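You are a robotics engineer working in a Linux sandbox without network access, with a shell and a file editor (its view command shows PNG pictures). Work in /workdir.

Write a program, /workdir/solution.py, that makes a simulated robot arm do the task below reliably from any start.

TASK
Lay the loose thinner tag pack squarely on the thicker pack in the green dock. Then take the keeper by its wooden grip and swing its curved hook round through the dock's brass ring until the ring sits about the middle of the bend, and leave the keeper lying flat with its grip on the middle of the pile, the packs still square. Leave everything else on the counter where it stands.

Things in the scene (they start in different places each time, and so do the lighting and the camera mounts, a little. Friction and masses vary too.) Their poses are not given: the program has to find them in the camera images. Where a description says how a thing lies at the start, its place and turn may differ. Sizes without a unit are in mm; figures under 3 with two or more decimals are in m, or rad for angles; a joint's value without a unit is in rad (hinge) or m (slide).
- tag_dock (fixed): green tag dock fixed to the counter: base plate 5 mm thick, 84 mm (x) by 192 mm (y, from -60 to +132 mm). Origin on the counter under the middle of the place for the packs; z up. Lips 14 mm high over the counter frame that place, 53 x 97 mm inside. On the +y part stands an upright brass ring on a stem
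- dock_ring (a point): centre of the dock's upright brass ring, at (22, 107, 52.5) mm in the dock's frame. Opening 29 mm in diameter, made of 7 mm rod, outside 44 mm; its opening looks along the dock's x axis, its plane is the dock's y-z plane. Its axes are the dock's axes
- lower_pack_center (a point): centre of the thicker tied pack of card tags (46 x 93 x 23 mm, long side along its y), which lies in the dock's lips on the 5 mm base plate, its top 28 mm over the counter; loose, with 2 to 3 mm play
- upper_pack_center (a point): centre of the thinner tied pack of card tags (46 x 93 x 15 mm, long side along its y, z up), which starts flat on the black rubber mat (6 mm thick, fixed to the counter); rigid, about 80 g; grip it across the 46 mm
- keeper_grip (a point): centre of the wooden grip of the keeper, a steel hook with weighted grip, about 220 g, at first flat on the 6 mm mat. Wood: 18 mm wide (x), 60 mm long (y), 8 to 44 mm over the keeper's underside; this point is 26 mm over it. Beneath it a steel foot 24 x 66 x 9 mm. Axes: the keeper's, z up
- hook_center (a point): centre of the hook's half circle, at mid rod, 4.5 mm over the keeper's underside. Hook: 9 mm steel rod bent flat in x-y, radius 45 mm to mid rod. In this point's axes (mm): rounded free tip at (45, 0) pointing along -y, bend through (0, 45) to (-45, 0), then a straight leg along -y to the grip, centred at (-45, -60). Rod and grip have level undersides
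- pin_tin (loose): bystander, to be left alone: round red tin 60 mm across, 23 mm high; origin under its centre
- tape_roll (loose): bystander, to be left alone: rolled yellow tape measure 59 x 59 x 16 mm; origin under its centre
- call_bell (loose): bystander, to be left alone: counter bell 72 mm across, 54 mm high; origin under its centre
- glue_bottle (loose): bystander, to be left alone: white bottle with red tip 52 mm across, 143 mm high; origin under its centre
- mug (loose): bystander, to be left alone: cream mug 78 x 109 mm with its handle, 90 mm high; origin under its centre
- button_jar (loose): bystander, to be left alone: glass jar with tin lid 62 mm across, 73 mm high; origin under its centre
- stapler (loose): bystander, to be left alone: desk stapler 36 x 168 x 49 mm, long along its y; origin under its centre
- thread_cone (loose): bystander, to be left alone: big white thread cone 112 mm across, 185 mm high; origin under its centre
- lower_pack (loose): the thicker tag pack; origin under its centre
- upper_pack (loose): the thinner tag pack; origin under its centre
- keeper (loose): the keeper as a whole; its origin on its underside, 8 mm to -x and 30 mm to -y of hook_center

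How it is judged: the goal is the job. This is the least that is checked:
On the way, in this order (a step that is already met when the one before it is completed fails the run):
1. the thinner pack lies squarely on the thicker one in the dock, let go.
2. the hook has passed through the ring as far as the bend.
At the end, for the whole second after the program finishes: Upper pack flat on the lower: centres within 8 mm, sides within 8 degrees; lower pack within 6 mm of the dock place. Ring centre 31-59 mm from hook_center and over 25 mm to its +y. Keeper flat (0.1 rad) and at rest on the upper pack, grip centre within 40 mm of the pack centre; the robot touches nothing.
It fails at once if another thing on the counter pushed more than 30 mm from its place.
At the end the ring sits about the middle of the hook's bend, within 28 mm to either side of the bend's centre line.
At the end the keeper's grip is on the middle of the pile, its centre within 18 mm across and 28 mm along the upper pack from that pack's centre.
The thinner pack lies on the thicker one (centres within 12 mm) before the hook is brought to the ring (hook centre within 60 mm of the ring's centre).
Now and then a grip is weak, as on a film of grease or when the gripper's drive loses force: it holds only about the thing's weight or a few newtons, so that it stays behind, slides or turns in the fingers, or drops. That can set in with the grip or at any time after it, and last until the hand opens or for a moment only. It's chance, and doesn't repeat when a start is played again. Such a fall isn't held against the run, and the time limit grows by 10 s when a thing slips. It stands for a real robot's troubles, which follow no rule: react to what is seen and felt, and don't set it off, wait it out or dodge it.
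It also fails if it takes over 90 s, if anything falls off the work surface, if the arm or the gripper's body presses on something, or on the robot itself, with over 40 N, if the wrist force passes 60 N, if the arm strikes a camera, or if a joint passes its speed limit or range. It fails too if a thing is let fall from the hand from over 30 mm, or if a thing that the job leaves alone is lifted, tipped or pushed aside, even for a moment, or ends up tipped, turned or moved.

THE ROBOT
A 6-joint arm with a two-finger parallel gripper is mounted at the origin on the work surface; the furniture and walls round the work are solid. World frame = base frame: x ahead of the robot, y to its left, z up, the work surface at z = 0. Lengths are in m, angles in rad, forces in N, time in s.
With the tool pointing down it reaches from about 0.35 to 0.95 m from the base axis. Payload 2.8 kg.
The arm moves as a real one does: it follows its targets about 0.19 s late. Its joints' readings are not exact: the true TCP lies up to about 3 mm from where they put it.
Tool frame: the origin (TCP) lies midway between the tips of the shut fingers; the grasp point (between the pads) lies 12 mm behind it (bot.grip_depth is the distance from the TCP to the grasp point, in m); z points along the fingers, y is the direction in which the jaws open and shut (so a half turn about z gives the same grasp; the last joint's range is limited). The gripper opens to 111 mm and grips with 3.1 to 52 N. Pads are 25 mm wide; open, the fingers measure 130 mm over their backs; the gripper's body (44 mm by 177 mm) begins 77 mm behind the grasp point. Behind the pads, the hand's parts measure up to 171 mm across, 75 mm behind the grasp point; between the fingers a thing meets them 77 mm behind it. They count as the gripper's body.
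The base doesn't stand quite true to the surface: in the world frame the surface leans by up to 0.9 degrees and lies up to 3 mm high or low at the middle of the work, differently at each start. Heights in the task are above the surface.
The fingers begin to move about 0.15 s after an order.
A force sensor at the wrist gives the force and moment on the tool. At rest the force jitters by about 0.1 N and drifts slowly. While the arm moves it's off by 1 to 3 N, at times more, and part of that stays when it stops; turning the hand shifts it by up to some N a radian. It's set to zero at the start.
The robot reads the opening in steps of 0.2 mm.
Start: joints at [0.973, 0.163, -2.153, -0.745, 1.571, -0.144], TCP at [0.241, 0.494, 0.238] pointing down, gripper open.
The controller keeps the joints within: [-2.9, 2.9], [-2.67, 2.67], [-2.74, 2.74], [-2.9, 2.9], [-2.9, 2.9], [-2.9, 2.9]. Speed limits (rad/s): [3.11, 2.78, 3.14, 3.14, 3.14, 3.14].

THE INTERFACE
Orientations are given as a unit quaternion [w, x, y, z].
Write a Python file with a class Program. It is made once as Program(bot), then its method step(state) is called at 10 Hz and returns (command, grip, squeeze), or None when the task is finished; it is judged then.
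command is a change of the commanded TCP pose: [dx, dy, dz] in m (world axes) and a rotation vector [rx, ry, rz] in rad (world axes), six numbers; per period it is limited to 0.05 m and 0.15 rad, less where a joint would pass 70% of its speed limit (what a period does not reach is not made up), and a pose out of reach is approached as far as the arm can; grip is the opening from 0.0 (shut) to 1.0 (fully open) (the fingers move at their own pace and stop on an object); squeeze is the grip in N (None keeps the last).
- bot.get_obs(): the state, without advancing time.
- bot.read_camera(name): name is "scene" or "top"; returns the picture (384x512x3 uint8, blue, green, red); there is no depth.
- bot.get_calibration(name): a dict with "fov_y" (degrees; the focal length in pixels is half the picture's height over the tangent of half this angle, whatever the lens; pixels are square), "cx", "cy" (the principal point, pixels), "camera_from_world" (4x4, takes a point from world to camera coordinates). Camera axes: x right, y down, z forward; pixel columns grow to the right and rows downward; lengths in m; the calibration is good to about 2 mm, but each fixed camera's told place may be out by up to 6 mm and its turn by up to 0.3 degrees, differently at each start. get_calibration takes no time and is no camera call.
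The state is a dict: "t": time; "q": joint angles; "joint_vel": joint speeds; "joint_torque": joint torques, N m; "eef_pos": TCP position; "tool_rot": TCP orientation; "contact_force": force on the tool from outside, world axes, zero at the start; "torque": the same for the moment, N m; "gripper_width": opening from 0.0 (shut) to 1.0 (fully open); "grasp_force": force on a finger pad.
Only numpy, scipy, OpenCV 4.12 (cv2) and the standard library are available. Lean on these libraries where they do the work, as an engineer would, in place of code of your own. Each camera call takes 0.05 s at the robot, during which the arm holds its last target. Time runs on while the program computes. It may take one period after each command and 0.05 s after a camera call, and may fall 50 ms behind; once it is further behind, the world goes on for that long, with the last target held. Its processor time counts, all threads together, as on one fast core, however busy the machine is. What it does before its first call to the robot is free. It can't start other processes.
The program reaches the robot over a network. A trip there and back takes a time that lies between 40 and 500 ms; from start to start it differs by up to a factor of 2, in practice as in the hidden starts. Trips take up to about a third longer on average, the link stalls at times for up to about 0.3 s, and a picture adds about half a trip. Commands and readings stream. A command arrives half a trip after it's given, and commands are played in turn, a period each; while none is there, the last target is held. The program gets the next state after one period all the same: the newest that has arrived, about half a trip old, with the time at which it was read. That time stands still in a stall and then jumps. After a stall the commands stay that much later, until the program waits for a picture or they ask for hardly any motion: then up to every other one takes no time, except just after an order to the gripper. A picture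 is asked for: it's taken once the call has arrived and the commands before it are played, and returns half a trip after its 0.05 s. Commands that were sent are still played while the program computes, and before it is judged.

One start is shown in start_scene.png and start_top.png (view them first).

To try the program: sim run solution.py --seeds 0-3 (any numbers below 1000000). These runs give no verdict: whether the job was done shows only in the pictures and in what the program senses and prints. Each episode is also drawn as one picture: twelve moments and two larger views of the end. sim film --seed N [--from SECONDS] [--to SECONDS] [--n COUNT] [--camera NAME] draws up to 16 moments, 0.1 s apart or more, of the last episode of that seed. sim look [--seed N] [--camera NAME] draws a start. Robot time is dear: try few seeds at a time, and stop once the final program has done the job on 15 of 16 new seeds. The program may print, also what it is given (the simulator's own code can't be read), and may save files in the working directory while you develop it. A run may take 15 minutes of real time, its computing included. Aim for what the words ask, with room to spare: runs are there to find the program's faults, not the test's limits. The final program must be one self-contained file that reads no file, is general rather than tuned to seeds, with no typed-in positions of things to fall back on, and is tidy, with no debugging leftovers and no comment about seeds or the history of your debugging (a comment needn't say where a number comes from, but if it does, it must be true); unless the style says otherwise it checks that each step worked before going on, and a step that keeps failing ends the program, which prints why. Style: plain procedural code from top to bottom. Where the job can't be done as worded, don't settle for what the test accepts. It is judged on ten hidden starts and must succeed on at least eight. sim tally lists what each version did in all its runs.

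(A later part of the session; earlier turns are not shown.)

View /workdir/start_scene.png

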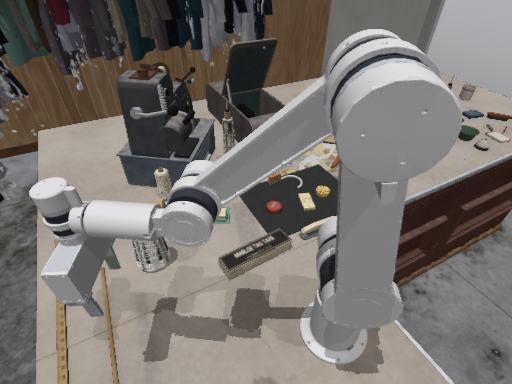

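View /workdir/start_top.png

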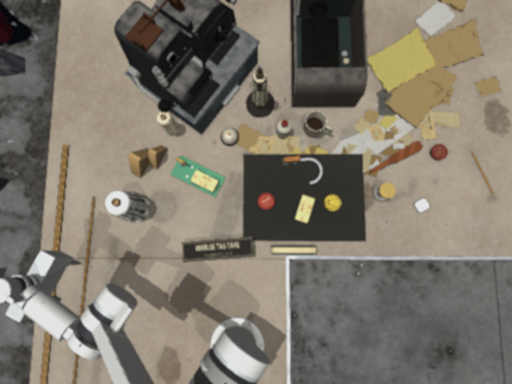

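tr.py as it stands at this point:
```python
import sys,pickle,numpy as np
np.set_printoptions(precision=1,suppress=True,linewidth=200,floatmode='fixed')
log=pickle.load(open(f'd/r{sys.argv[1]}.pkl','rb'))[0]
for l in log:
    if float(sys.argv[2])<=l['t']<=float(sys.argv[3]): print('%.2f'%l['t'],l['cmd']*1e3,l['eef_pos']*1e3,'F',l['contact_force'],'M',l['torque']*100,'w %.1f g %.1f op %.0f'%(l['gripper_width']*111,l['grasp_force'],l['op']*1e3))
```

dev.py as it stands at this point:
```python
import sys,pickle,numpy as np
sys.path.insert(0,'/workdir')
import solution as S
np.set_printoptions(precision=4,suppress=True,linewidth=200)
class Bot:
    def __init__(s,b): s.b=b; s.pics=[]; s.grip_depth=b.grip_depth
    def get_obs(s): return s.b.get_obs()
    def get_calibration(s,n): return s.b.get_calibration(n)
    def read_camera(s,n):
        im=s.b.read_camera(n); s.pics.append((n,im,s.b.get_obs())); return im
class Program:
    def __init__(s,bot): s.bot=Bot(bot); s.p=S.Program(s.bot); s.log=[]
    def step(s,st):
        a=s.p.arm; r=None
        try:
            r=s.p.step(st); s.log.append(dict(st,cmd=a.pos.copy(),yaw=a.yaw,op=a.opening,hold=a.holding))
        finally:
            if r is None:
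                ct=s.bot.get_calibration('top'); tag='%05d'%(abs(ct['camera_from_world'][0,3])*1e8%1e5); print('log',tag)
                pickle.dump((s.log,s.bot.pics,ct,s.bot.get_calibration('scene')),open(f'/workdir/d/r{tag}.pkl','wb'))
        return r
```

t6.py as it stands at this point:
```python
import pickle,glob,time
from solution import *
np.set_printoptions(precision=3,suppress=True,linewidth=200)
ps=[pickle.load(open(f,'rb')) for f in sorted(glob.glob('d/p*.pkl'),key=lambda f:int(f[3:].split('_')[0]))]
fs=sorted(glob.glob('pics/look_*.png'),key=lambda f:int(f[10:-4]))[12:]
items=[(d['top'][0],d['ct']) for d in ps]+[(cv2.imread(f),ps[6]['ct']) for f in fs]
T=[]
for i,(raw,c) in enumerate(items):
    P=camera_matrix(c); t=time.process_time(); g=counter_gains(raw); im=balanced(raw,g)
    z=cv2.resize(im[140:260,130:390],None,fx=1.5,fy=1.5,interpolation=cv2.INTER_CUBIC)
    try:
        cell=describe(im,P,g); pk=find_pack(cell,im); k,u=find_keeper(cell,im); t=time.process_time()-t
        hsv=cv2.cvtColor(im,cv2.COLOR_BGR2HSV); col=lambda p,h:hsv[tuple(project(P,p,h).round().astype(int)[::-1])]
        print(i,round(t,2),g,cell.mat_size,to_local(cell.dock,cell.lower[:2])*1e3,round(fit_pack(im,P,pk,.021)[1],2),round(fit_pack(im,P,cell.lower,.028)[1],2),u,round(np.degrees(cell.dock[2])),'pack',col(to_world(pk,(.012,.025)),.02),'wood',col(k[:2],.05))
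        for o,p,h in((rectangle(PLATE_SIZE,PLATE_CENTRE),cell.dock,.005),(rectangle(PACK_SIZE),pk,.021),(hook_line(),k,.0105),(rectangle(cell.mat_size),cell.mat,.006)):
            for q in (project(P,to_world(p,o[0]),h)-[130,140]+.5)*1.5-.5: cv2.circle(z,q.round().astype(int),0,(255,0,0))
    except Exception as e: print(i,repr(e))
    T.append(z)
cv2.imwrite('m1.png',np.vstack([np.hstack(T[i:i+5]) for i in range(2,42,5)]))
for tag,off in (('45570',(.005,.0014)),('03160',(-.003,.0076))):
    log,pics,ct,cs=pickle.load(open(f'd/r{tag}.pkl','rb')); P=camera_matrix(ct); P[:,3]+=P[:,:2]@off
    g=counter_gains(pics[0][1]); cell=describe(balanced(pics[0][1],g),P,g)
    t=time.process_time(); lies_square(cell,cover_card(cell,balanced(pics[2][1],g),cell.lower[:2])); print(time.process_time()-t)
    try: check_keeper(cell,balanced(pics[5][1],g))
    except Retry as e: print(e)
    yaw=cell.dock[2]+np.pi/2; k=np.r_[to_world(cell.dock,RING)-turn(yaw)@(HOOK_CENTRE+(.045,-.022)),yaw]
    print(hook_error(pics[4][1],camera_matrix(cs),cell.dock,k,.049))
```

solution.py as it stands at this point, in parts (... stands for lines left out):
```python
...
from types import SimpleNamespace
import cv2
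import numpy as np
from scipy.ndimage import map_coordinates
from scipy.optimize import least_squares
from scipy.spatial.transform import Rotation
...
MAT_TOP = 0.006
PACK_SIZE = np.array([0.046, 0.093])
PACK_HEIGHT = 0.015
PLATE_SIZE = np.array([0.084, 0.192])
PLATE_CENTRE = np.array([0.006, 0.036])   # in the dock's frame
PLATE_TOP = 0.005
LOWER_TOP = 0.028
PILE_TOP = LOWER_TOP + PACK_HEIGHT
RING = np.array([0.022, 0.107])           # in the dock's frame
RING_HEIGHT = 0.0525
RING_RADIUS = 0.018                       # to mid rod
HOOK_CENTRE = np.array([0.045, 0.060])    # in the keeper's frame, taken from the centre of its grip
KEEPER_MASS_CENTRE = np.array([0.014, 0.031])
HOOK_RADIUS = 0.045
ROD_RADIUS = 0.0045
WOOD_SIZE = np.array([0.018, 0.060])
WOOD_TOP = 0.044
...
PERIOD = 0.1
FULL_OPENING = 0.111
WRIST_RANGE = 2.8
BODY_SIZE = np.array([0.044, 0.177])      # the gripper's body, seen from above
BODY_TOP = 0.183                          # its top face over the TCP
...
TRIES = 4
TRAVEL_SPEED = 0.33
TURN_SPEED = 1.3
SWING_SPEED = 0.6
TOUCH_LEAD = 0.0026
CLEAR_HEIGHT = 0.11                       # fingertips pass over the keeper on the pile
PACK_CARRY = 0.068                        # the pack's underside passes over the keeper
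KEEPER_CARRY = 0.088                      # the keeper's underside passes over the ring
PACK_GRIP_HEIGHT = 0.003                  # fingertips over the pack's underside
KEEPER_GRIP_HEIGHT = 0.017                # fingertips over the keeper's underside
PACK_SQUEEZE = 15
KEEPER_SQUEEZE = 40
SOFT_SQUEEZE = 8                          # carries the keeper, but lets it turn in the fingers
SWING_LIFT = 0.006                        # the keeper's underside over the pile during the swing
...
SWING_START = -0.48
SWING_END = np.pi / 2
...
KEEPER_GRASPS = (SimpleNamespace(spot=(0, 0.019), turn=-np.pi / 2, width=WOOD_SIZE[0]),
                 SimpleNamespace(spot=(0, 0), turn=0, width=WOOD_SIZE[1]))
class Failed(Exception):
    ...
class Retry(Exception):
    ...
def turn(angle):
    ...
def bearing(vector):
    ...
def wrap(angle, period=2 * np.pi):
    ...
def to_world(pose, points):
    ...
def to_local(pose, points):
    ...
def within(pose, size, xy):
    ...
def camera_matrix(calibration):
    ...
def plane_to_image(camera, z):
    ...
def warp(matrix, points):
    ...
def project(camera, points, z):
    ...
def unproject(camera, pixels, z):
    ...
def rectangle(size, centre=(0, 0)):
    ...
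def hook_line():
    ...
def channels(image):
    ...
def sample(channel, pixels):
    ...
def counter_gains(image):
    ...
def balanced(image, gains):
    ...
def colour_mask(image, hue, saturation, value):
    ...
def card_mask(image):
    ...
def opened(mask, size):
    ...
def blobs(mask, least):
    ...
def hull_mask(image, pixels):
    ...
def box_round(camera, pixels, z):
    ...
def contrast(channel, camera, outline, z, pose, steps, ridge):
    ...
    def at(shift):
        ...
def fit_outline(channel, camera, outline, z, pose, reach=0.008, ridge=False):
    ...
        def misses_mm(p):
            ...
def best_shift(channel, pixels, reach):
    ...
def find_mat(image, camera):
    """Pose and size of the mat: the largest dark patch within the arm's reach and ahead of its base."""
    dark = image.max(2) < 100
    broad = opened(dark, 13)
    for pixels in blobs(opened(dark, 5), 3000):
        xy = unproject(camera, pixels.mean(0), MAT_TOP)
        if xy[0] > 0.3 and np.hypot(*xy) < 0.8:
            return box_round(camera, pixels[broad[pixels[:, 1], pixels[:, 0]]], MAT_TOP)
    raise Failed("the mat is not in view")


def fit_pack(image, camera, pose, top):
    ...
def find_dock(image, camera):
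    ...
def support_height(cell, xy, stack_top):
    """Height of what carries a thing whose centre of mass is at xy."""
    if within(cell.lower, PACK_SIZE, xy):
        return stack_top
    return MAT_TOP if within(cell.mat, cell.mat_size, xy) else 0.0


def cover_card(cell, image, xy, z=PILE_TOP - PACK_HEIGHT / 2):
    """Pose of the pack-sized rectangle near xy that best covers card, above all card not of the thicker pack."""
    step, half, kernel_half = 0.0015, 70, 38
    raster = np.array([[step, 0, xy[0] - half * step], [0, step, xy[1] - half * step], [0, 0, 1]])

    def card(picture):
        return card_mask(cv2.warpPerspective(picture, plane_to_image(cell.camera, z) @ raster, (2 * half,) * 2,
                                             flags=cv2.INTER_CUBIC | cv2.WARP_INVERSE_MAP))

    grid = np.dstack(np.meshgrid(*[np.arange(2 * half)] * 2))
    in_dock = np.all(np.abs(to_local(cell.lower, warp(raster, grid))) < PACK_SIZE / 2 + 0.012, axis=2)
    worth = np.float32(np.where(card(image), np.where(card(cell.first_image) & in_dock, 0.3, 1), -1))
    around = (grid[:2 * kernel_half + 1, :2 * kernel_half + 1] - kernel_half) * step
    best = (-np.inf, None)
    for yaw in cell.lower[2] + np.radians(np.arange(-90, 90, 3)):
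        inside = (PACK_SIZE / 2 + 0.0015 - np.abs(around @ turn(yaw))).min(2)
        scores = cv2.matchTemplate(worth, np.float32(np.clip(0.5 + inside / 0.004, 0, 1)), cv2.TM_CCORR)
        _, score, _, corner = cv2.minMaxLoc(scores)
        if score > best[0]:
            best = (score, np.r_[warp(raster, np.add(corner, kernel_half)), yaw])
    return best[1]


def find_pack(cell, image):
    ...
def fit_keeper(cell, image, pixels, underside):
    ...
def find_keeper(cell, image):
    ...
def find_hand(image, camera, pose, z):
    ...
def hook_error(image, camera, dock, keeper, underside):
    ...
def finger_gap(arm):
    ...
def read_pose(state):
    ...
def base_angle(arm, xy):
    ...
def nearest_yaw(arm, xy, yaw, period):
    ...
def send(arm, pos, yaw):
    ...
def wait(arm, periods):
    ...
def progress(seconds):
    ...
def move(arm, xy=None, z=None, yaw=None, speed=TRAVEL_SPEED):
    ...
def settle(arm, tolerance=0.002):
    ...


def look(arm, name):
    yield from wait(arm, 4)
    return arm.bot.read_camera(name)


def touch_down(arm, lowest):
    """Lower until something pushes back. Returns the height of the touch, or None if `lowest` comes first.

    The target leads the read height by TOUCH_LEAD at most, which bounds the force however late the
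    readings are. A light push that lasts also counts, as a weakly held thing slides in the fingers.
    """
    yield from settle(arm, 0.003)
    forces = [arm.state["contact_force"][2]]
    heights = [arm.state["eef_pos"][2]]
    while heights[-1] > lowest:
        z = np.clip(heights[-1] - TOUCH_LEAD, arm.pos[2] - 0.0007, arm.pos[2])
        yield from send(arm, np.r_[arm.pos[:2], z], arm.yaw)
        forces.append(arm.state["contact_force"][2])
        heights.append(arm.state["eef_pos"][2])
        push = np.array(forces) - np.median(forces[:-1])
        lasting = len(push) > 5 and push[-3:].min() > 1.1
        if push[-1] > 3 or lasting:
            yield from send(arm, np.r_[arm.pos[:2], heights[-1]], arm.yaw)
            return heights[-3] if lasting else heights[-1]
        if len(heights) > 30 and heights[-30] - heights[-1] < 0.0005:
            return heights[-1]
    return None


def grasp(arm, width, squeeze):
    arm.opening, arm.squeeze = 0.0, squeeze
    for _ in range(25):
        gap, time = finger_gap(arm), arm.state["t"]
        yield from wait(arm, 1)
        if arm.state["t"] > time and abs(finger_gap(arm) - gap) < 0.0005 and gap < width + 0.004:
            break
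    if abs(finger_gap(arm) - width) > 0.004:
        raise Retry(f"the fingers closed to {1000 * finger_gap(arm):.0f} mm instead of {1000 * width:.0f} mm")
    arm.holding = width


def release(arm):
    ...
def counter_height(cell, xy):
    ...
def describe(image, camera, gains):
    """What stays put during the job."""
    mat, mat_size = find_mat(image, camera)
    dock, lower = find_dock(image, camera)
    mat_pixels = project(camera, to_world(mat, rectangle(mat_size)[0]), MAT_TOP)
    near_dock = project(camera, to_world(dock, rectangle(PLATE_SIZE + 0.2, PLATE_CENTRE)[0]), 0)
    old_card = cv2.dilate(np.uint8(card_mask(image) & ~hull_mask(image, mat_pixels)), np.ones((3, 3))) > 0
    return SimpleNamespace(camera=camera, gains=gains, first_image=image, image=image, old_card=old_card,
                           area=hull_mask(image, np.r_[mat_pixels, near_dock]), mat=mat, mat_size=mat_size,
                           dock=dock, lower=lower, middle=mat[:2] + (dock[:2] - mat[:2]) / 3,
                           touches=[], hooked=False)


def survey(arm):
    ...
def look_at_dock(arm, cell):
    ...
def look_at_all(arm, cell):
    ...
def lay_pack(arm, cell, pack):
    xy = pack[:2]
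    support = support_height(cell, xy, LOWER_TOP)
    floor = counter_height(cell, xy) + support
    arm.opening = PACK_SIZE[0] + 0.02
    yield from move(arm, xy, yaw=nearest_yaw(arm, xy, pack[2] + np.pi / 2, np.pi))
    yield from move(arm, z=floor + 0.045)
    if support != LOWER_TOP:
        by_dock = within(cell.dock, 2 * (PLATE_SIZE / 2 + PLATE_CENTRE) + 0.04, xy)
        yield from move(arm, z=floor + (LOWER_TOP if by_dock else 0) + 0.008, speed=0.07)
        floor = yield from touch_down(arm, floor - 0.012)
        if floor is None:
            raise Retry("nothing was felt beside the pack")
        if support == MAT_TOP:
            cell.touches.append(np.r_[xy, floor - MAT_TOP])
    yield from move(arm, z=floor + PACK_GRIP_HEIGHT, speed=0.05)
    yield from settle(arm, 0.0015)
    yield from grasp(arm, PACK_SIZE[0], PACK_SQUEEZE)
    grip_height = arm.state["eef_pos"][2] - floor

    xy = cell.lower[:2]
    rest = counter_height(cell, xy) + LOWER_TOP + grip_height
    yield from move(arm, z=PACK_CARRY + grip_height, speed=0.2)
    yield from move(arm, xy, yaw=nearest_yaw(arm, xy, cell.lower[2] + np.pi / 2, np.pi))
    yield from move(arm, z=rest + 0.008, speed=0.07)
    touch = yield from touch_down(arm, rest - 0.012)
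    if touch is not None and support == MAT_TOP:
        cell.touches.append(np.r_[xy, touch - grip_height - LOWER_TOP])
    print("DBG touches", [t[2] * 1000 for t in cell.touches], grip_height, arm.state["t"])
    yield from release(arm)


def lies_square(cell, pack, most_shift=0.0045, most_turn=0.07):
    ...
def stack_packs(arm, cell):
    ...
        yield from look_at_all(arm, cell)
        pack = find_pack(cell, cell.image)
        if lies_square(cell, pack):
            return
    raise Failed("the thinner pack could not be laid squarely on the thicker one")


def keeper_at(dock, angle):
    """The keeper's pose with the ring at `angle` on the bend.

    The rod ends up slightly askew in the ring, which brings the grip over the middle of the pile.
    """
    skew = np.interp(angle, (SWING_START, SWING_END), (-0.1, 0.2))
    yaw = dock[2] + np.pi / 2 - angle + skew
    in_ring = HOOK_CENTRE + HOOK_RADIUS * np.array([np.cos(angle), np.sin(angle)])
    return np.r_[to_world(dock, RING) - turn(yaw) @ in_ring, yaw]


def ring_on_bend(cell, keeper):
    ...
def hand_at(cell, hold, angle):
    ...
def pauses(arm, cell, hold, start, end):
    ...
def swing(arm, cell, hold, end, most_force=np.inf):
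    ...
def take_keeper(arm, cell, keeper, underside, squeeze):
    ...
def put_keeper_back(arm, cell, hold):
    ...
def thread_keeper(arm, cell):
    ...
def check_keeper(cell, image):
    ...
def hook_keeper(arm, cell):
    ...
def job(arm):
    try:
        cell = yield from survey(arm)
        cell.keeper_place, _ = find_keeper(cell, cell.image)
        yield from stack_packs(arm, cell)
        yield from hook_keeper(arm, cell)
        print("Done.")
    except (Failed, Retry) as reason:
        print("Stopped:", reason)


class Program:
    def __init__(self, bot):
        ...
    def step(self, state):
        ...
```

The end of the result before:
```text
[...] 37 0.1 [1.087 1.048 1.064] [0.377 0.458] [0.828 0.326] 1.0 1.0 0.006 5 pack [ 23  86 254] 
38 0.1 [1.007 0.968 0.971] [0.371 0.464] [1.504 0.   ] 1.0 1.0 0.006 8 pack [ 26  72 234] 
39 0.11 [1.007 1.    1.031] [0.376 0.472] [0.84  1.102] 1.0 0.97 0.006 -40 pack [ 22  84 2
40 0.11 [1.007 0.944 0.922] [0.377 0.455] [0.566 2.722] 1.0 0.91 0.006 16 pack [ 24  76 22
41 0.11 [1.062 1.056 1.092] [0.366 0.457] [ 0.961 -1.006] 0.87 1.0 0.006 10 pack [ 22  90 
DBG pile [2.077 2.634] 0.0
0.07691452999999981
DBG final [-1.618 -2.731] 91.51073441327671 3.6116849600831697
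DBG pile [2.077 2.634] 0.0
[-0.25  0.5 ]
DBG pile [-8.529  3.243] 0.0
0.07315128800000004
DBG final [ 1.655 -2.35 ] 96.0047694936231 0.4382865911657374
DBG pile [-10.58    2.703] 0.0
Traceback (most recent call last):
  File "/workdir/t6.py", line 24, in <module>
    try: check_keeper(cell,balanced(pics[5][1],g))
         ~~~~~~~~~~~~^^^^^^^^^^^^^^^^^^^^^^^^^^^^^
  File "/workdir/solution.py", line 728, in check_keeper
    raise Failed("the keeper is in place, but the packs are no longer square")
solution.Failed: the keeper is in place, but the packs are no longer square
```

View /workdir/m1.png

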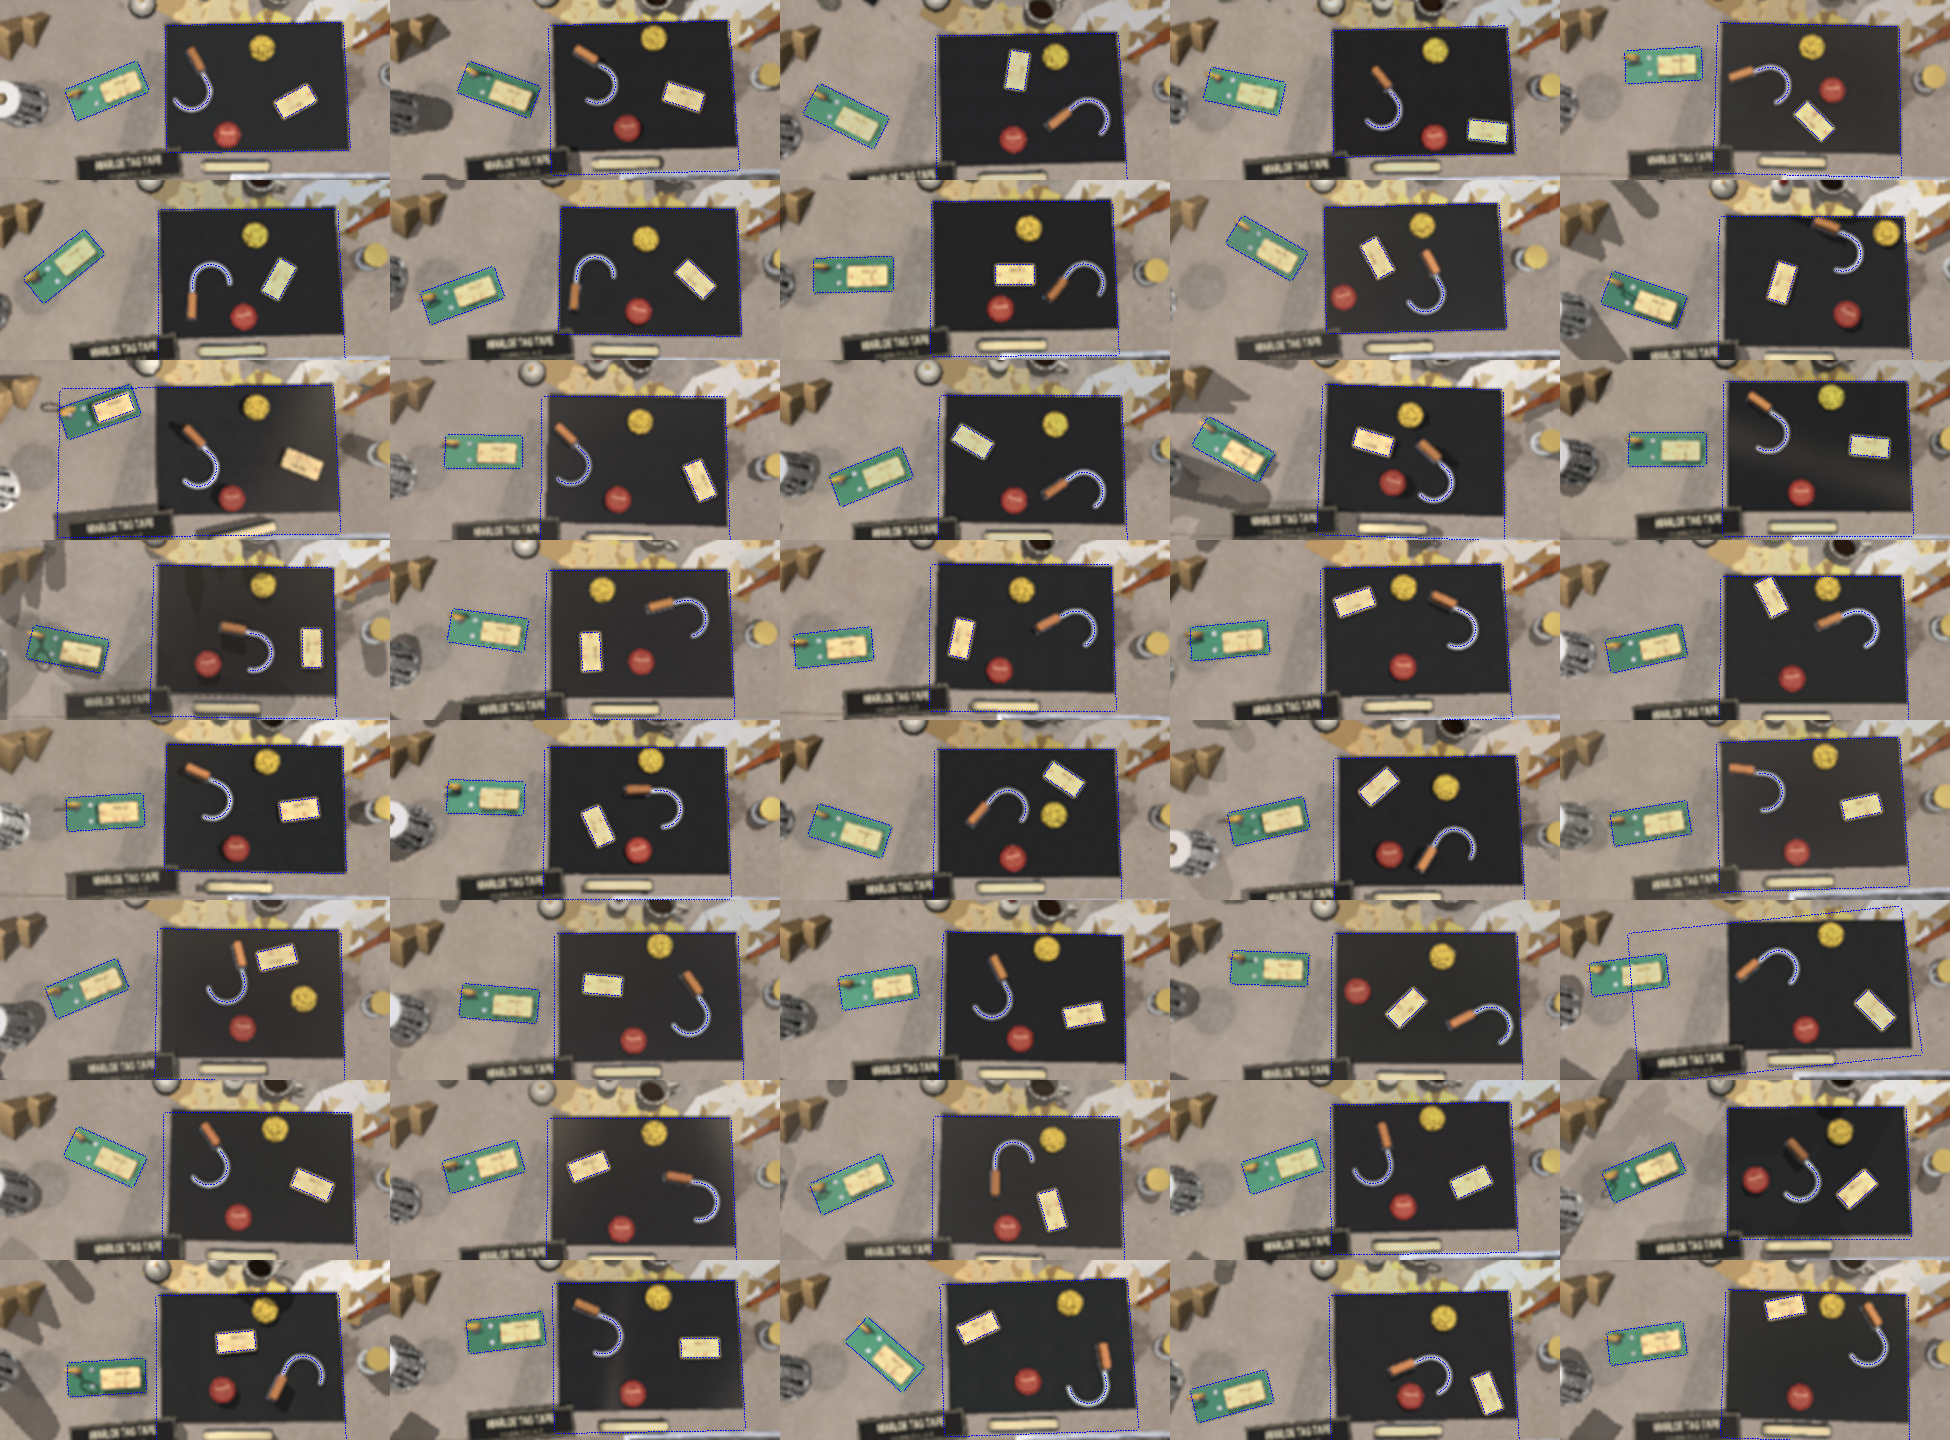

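```bash
cd /workdir; python3 - <<'E'
s=open('solution.py').read()
a=s.index("    dark = image.max(2) < 100"); b=s.index('    raise Failed("the mat is not in view")')
s=s[:a]+'''    for pixels in blobs(opened(image.max(2) < 100, 5), 3000):
        xy = unproject(camera, pixels.mean(0), MAT_TOP)
        if xy[0] > 0.3 and np.hypot(*xy) < 0.8:
            for axis in (0, 1):               # trim off dark things that border on it
                counts = np.bincount(pixels[:, axis])
                full = np.flatnonzero(counts > 0.5 * counts.max())
                pixels = pixels[(pixels[:, axis] >= full[0]) & (pixels[:, axis] <= full[-1])]
            return box_round(camera, pixels, MAT_TOP)
'''+s[b:]
open('solution.py','w').write(s)
E
python3 t6.py 2>&1| cut -c1-48 | head -42 | awk '{printf "%s %s; ", $(NF-2),$(NF-1)}'
cat > pile.py <<'E'
import sys,pickle
from solution import *
rows=[]
for tag in sys.argv[1:]:
    log,pics,ct,cs=pickle.load(open(f'd/r{tag}.pkl','rb')); P=camera_matrix(ct); g=counter_gains(pics[0][1]); cell=describe(balanced(pics[0][1],g),P,g)
    tops=[p[1] for p in pics if p[0]=='top']; T=[]
    for im,h in ((tops[0],.028),(tops[2],.043),(tops[-1],.043)):
        im=balanced(im,g)
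        u,vv=np.meshgrid(np.arange(-.06,.06,.0004),np.arange(.075,-.075,-.0004))
        m=project(P,to_world(cell.lower,np.dstack([u,vv])),h).astype('f4'); z=cv2.remap(im,m[...,0],m[...,1],cv2.INTER_CUBIC)
        k=card_mask(z); cv2.rectangle(z,(150-57,187-116),(150+57,187+116),(255,0,0)); cv2.drawContours(z,cv2.findContours(k.astype('u1'),1,1)[0],-1,(0,0,255)); cv2.putText(z,tag,(3,14),0,.5,(255,255,255)); T.append(z)
    rows.append(np.hstack(T))
if len(rows)%2: rows.append(0*rows[0])
cv2.imwrite('m1.png',np.vstack([np.hstack(rows[i:i+2]) for i in range(0,len(rows),2)]))
E
python3 pile.py 45570 03160; sim film --seed 1 --from 14 --to 18.5 --n 12 --camera scene
```

View /workdir/m1.png

```text
0.438] [; [0.312 0.443]; 0.44 ]; 0.441] [0.319; [0.314 0.442]; [0.314 0.434]; 0.443] [1.789; 0.442] [; [0.313 0.442]; [0.311 0.442]; 0.441] [; [0.31 0.441]; [0.314 0.444]; 0.44 ]; [0.312 0.439]; [0.313 0.443]; [0.322 0.448]; ] [; [0.313 0.443]; 0.44] [1.078; [0.317 0.448]; 0.443] [; [0.314 0.443]; ] [; [0.317 0.443]; [0.312 0.443]; [0.314 0.448]; [0.313 0.446]; [0.316 0.443]; 0.443] [; 0.45] [; [0.314 0.445]; [0.32 0.453]; 0.445] [; [0.319 0.446]; [0.314 0.444]; [0.321 0.448]; [0.316 0.446]; [0.318 0.448]; [0.321 0.452]; [0.312 0.439]; 0.447] [; picture: /workdir/pics/part_0_1.png
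```

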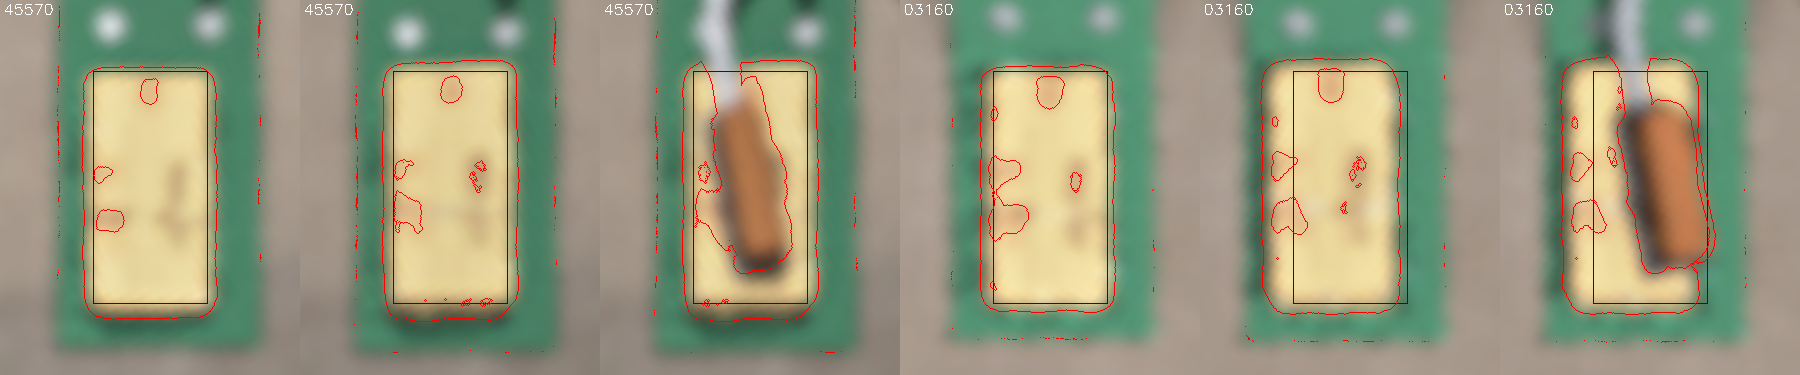

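```bash
cd /workdir; cat > hand.py <<'E'
import sys,pickle
from solution import *
np.set_printoptions(precision=3,suppress=True,linewidth=200)
rows=[]
for tag in sys.argv[1:]:
    log,pics,ct,cs=pickle.load(open(f'd/r{tag}.pkl','rb')); P=camera_matrix(ct); T=[]
    tops=[p for p in pics if p[0]=='top']
    for n,im,st in (tops[1],tops[2],tops[-1]):
        p=read_pose(st); h=st['eef_pos'][2]; q,s=find_hand(im,P,p,h); print(tag,p,(q-p)*1e3,round(s,2))
        u=project(P,p[:2],h+BODY_TOP).round().astype(int)-40
        z=cv2.resize(im[u[1]:u[1]+80,u[0]:u[0]+80],None,fx=4,fy=4,interpolation=cv2.INTER_CUBIC)
        for pp,c in ((p,(0,0,255)),(q,(255,0,0))):
            for x in (project(P,to_world(pp,rectangle(BODY_SIZE)[0]),h+BODY_TOP)-u+.5)*4-.5: cv2.circle(z,x.round().astype(int),0,c)
        T.append(z)
    rows.append(np.hstack(T))
if len(rows)%2: rows.append(0*rows[0])
cv2.imwrite('m1.png',np.vstack([np.hstack(rows[i:i+2]) for i in range(0,len(rows),2)]))
E
python3 hand.py 45570 03160; python3 tr.py 03160 21.3 23
```

View /workdir/m1.png

View /workdir/pics/part_0_1.png

```text
45570 [ 0.526 -0.13  -0.2  ] [5.052 1.397 1.052] 1.0
45570 [ 0.589 -0.121  0.429] [ 4.923  2.399 -6.675] 0.9
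45570 [ 0.525 -0.129 -1.809] [  3.302   2.414 -20.526] 0.52
03160 [ 0.497 -0.034 -0.2  ] [-3.028  7.593  3.171] 1.0
03160 [ 0.489 -0.214 -2.326] [-4.315  8.684  1.376] 0.56
03160 [ 0.496 -0.034  0.728] [-2.575  7.061  8.365] 0.84
21.34 [ 489.2 -215.4   22.3] [ 489.8 -215.4   23.8] F [-0.3  0.7 -0.2] M [ 2.0  0.6 -1.5] w 80.7 g 0.0 op 0
21.44 [ 489.2 -215.4   22.3] [ 489.6 -215.3   23.3] F [-0.2  0.4  0.0] M [ 1.5  0.6 -1.2] w 70.5 g 0.0 op 0
21.54 [ 489.2 -215.4   22.3] [ 489.5 -215.2   22.9] F [-2.1  1.5  4.9] M [24.5 50.9 -0.3] w 59.9 g 35.0 op 0
21.63 [ 489.2 -215.4   24.4] [ 489.5 -215.2   22.9] F [-3.3  2.7  6.8] M [55.3 89.3  0.9] w 59.9 g 35.0 op 0
21.73 [ 489.2 -215.4   31.0] [ 489.5 -215.2   23.0] F [-3.5  2.6  6.6] M [55.6 90.8  0.2] w 59.9 g 35.0 op 0
21.84 [ 489.2 -215.4   41.8] [ 489.5 -215.2   22.9] F [-3.8  2.8  6.5] M [56.0 90.9  3.8] w 59.9 g 35.0 op 0
21.94 [ 489.2 -215.4   54.8] [ 489.5 -215.1   22.9] F [-3.6  2.5  6.6] M [55.9 89.4  3.8] w 59.9 g 35.0 op 0
22.04 [ 489.2 -215.4   67.9] [ 489.4 -215.1   23.9] F [ 0.3  0.6 -2.8] M [ 4.5  1.3 -2.3] w 59.9 g 35.0 op 0
22.14 [ 489.2 -215.4   80.9] [ 489.4 -215.2   29.9] F [ 0.3  1.6 -4.2] M [ 5.9  3.8 -0.9] w 59.9 g 35.0 op 0
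22.24 [ 489.2 -215.4   91.8] [ 491.8 -216.6   43.4] F [ 1.1  1.4 -2.5] M [ 2.0  3.4 -0.4] w 59.9 g 35.0 op 0
22.34 [ 489.2 -215.4   98.3] [ 493.4 -217.7   57.8] F [-0.9  0.2 -1.3] M [ 4.8  3.5 -3.3] w 59.9 g 35.0 op 0
22.44 [ 489.2 -215.4  100.5] [ 493.7 -217.8   71.2] F [ 1.2  0.3 -1.6] M [ 3.7  1.7 -0.9] w 59.9 g 35.0 op 0
22.54 [ 489.6 -213.3  100.5] [ 493.4 -217.7   83.5] F [ 0.0  0.7 -2.3] M [ 4.1  3.2 -2.0] w 59.9 g 35.0 op 0
22.64 [ 490.8 -206.8  100.5] [ 493.0 -217.3   93.6] F [-0.8 -1.0 -0.8] M [ 3.3  2.3 -1.9] w 59.9 g 35.0 op 0
22.74 [ 492.9 -196.0  100.5] [ 492.1 -216.8   99.5] F [-0.1 -0.1 -2.1] M [ 3.8  1.7 -1.5] w 59.9 g 35.0 op 0
22.83 [ 495.5 -183.0  100.5] [ 491.5 -216.4  101.5] F [ 0.0  0.9 -1.7] M [ 2.5  3.3 -0.6] w 59.9 g 35.0 op 0
22.93 [ 498.0 -170.1  100.5] [ 490.4 -215.3  101.2] F [ 0.2  0.8 -1.5] M [-2.1  6.8 -2.1] w 59.9 g 35.0 op 0
```

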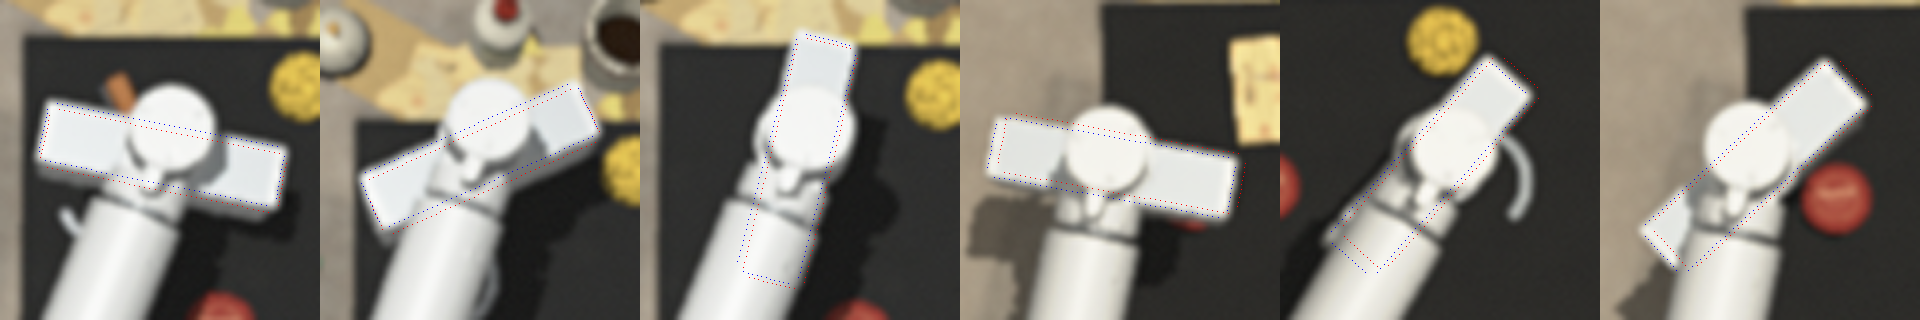

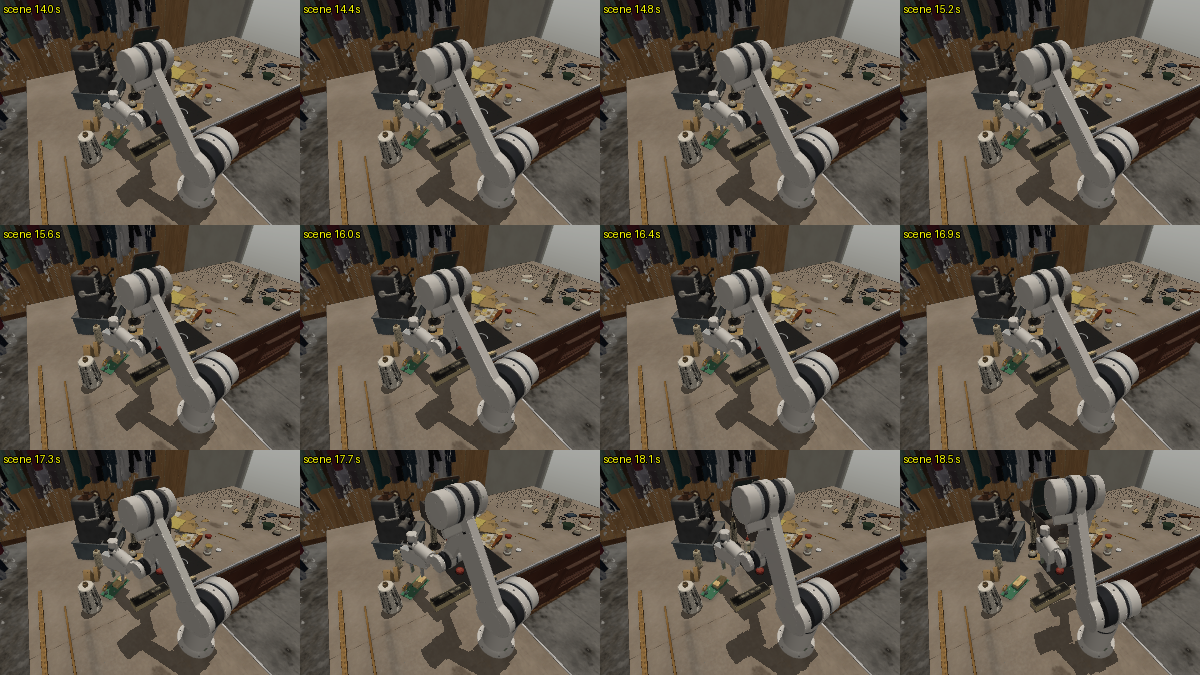

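```bash
cd /workdir; python3 - <<'E'
s=open('solution.py').read()
a=s.index("def touch_down"); b=s.index("def grasp(")
s=s[:a]+'''def touch_down(arm, lowest):
    """Lower until something pushes back, then ease off. Returns the height of a firm touch, else None.

    The target leads the read height by TOUCH_LEAD at most, which bounds the force however late the
    readings are. A light push that lasts also stops it: the held thing is giving way in the fingers.
    """
    yield from settle(arm, 0.003)
    forces, heights = [arm.state["contact_force"][2]], [arm.state["eef_pos"][2]]
    firm = light = stuck = False
    while heights[-1] > lowest and not (firm or light or stuck):
        z = np.clip(heights[-1] - TOUCH_LEAD, arm.pos[2] - 0.0007, arm.pos[2])
        yield from send(arm, np.r_[arm.pos[:2], z], arm.yaw)
        free = np.median(forces)
        forces.append(arm.state["contact_force"][2])
        heights.append(arm.state["eef_pos"][2])
        pushed = np.array(forces) > free + 1.1
        soft_travel = heights[np.flatnonzero(~pushed)[-1]] - heights[-1]
        firm = forces[-1] > free + 4
        light = not firm and len(pushed) > 3 and pushed[-3:].all() and soft_travel > 0.003
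        stuck = len(heights) > 30 and heights[-30] - heights[-1] < 0.0005
    yield from send(arm, np.r_[arm.pos[:2], heights[-1] + 0.0005], arm.yaw)
    if firm and arm.holding:
        yield from wait(arm, 4)
        for _ in range(20):
            if arm.state["contact_force"][2] < free + 4:
                break
            yield from wait(arm, 1)
    return heights[-1] if firm else None


'''+s[b:]
s=s.replace("def cover_card(cell, image, xy, z=PILE_TOP - PACK_HEIGHT / 2):","def cover_card(cell, image, xy, z=PILE_TOP):").replace("PACK_SIZE / 2 + 0.0015 - np.abs","PACK_SIZE / 2 + 0.003 - np.abs").replace("0.0015, 70, 38","0.0015, 72, 40")
s=s.replace('''        cell.touches.append(np.r_[xy, touch - grip_height - LOWER_TOP])
''','''        cell.touches.append(np.r_[xy, touch - grip_height - LOWER_TOP])
        cell.pile_felt = True
''').replace("touches=[], hooked=False","touches=[], pile_felt=False, hooked=False")
s=s.replace('''def keeper_at(''','''def feel_pile(arm, cell):
    """Find the pile's height with the fingertips, if laying the pack has not told it."""
    xy = cell.lower[:2]
    top = counter_height(cell, xy) + PILE_TOP
    arm.opening = 0.01
    yield from move(arm, xy, yaw=nearest_yaw(arm, xy, cell.lower[2] + np.pi / 2, np.pi))
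    yield from move(arm, z=top + 0.04)
    yield from move(arm, z=top + 0.008, speed=0.07)
    touch = yield from touch_down(arm, top - 0.012)
    yield from move(arm, z=CLEAR_HEIGHT)
    if touch is None:
        raise Failed("the top of the pile was not felt")
    cell.touches.append(np.r_[xy, touch - PILE_TOP])
    print("DBG felt", (touch - PILE_TOP) * 1000)


def keeper_at(''')
s=s.replace('''        yield from hook_keeper(arm, cell)
''','''        if not cell.pile_felt:
            yield from feel_pile(arm, cell)
        yield from hook_keeper(arm, cell)
''')
open('solution.py','w').write(s)
E
python3 t6.py 2>&1 | grep -a "DBG\|^\["; sim run dev.py --seeds 1-4
```

```text
DBG pile [0. 0.] 0.0
DBG final [-1.618 -2.731] 91.51073441327671 3.6116849600831697
DBG pile [0. 0.] 0.0
[-0.25  0.5 ]
DBG pile [-9.285  1.947] 0.0
DBG final [ 1.655 -2.35 ] 96.0047694936231 0.4382865911657374
DBG pile [-10.041   0.652] 0.0
seed 1: ran (48.1 s, 0.35 s of it while the program computed)
  peaks (forces smoothed over 0.04 s; joint_speed as a share of its limit): {'wrist_N': 38.03, 'joint_speed': 0.51}
  printed:
    DBG hand [-2.5407  7.1637] 1.0
    DBG touches [np.float64(-1.1040035720088406), np.float64(-1.2569378301925707)] 0.004110309642940785 18.6083
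    DBG pile [-0.539   2.0517] 0.0
    DBG keeper [ 0.4887 -0.215  -2.3281] 0.06 0.006
    DBG hook error [-1.    0.75]
    DBG rest -2.5652043728429943
    DBG final [ 0.9334 -0.2287] 97.31259763220262 2.1197636763249235
    DBG pile [-0.539   2.0517] 0.0
    Done.
    log 03160
seed 2: ran (47.74 s, 0.35 s of it while the program computed)
  peaks (forces smoothed over 0.04 s; joint_speed as a share of its limit): {'wrist_N': 31.46, 'joint_speed': 0.51}
  printed:
    DBG hand [6.364  1.7289] 1.0
    DBG touches [np.float64(-3.8913782978658285), np.float64(-0.18163667532228658)] 0.004079372442717147 20.6
    DBG pile [0. 0.] 0.0
    DBG keeper [ 0.5928 -0.1002 -3.7464] 0.018 0.006
    DBG hook error [-0.75  0.75]
    DBG rest -1.3122506267248881
    DBG final [-2.8435 -0.6752] 87.76834267026904 5.189803840078507
    DBG pile [0. 0.] 0.0
    Done.
    log 65653
seed 3: ran (48.53 s, 0.41 s of it while the program computed)
  peaks (forces smoothed over 0.04 s; joint_speed as a share of its limit): {'wrist_N': 34.23, 'joint_speed': 0.34}
  printed:
    DBG hand [ 2.5192 -3.0406] 1.0
    DBG touches [np.float64(-4.767243313783706), np.float64(-3.208041835363013)] 0.004128152026026753 20.9833
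    DBG pile [-1.3933  0.5556] 0.0
    DBG keeper [ 0.5811 -0.0938  2.0481] 0.018 0.006
    DBG hook error [-0.25  0.5 ]
    DBG rest -2.338728665704906
    DBG final [-1.3778 -0.6924] 91.7524055531532 3.8000673975636876
    DBG pile [-1.3933  0.5556] 0.0
    Done.
    log 69283
seed 4: ran (49.57 s, 0.34 s of it while the program computed)
  peaks (forces smoothed over 0.04 s; joint_speed as a share of its limit): {'wrist_N': 36.0, 'joint_speed': 0.39}
  printed:
    DBG hand [-3.9222  2.5544] 1.0
    DBG touches [np.float64(2.6218568113045344), np.float64(2.2137659553736233)] 0.0040605244323906175 18.1
    DBG pile [ 0.7088 -1.322 ] 0.0
    DBG keeper [ 0.4626 -0.2987 -2.497 ] 0.06 0.006
    DBG hook error [-0.25 -0.5 ]
    DBG rest -2.692186519681915
    DBG final [-1.4921 -4.7486] 89.80083615961723 0.9364508351326837
    DBG pile [ 0.7088 -1.322 ] 0.0
    Done.
    log 57354
seed 1 drawn, picture: /workdir/pics/film_19_1.png
seed 2 drawn, picture: /workdir/pics/film_19_2.png
seed 3 drawn, picture: /workdir/pics/film_19_3.png
seed 4 drawn, picture: /workdir/pics/film_19_4.png
4 run
```

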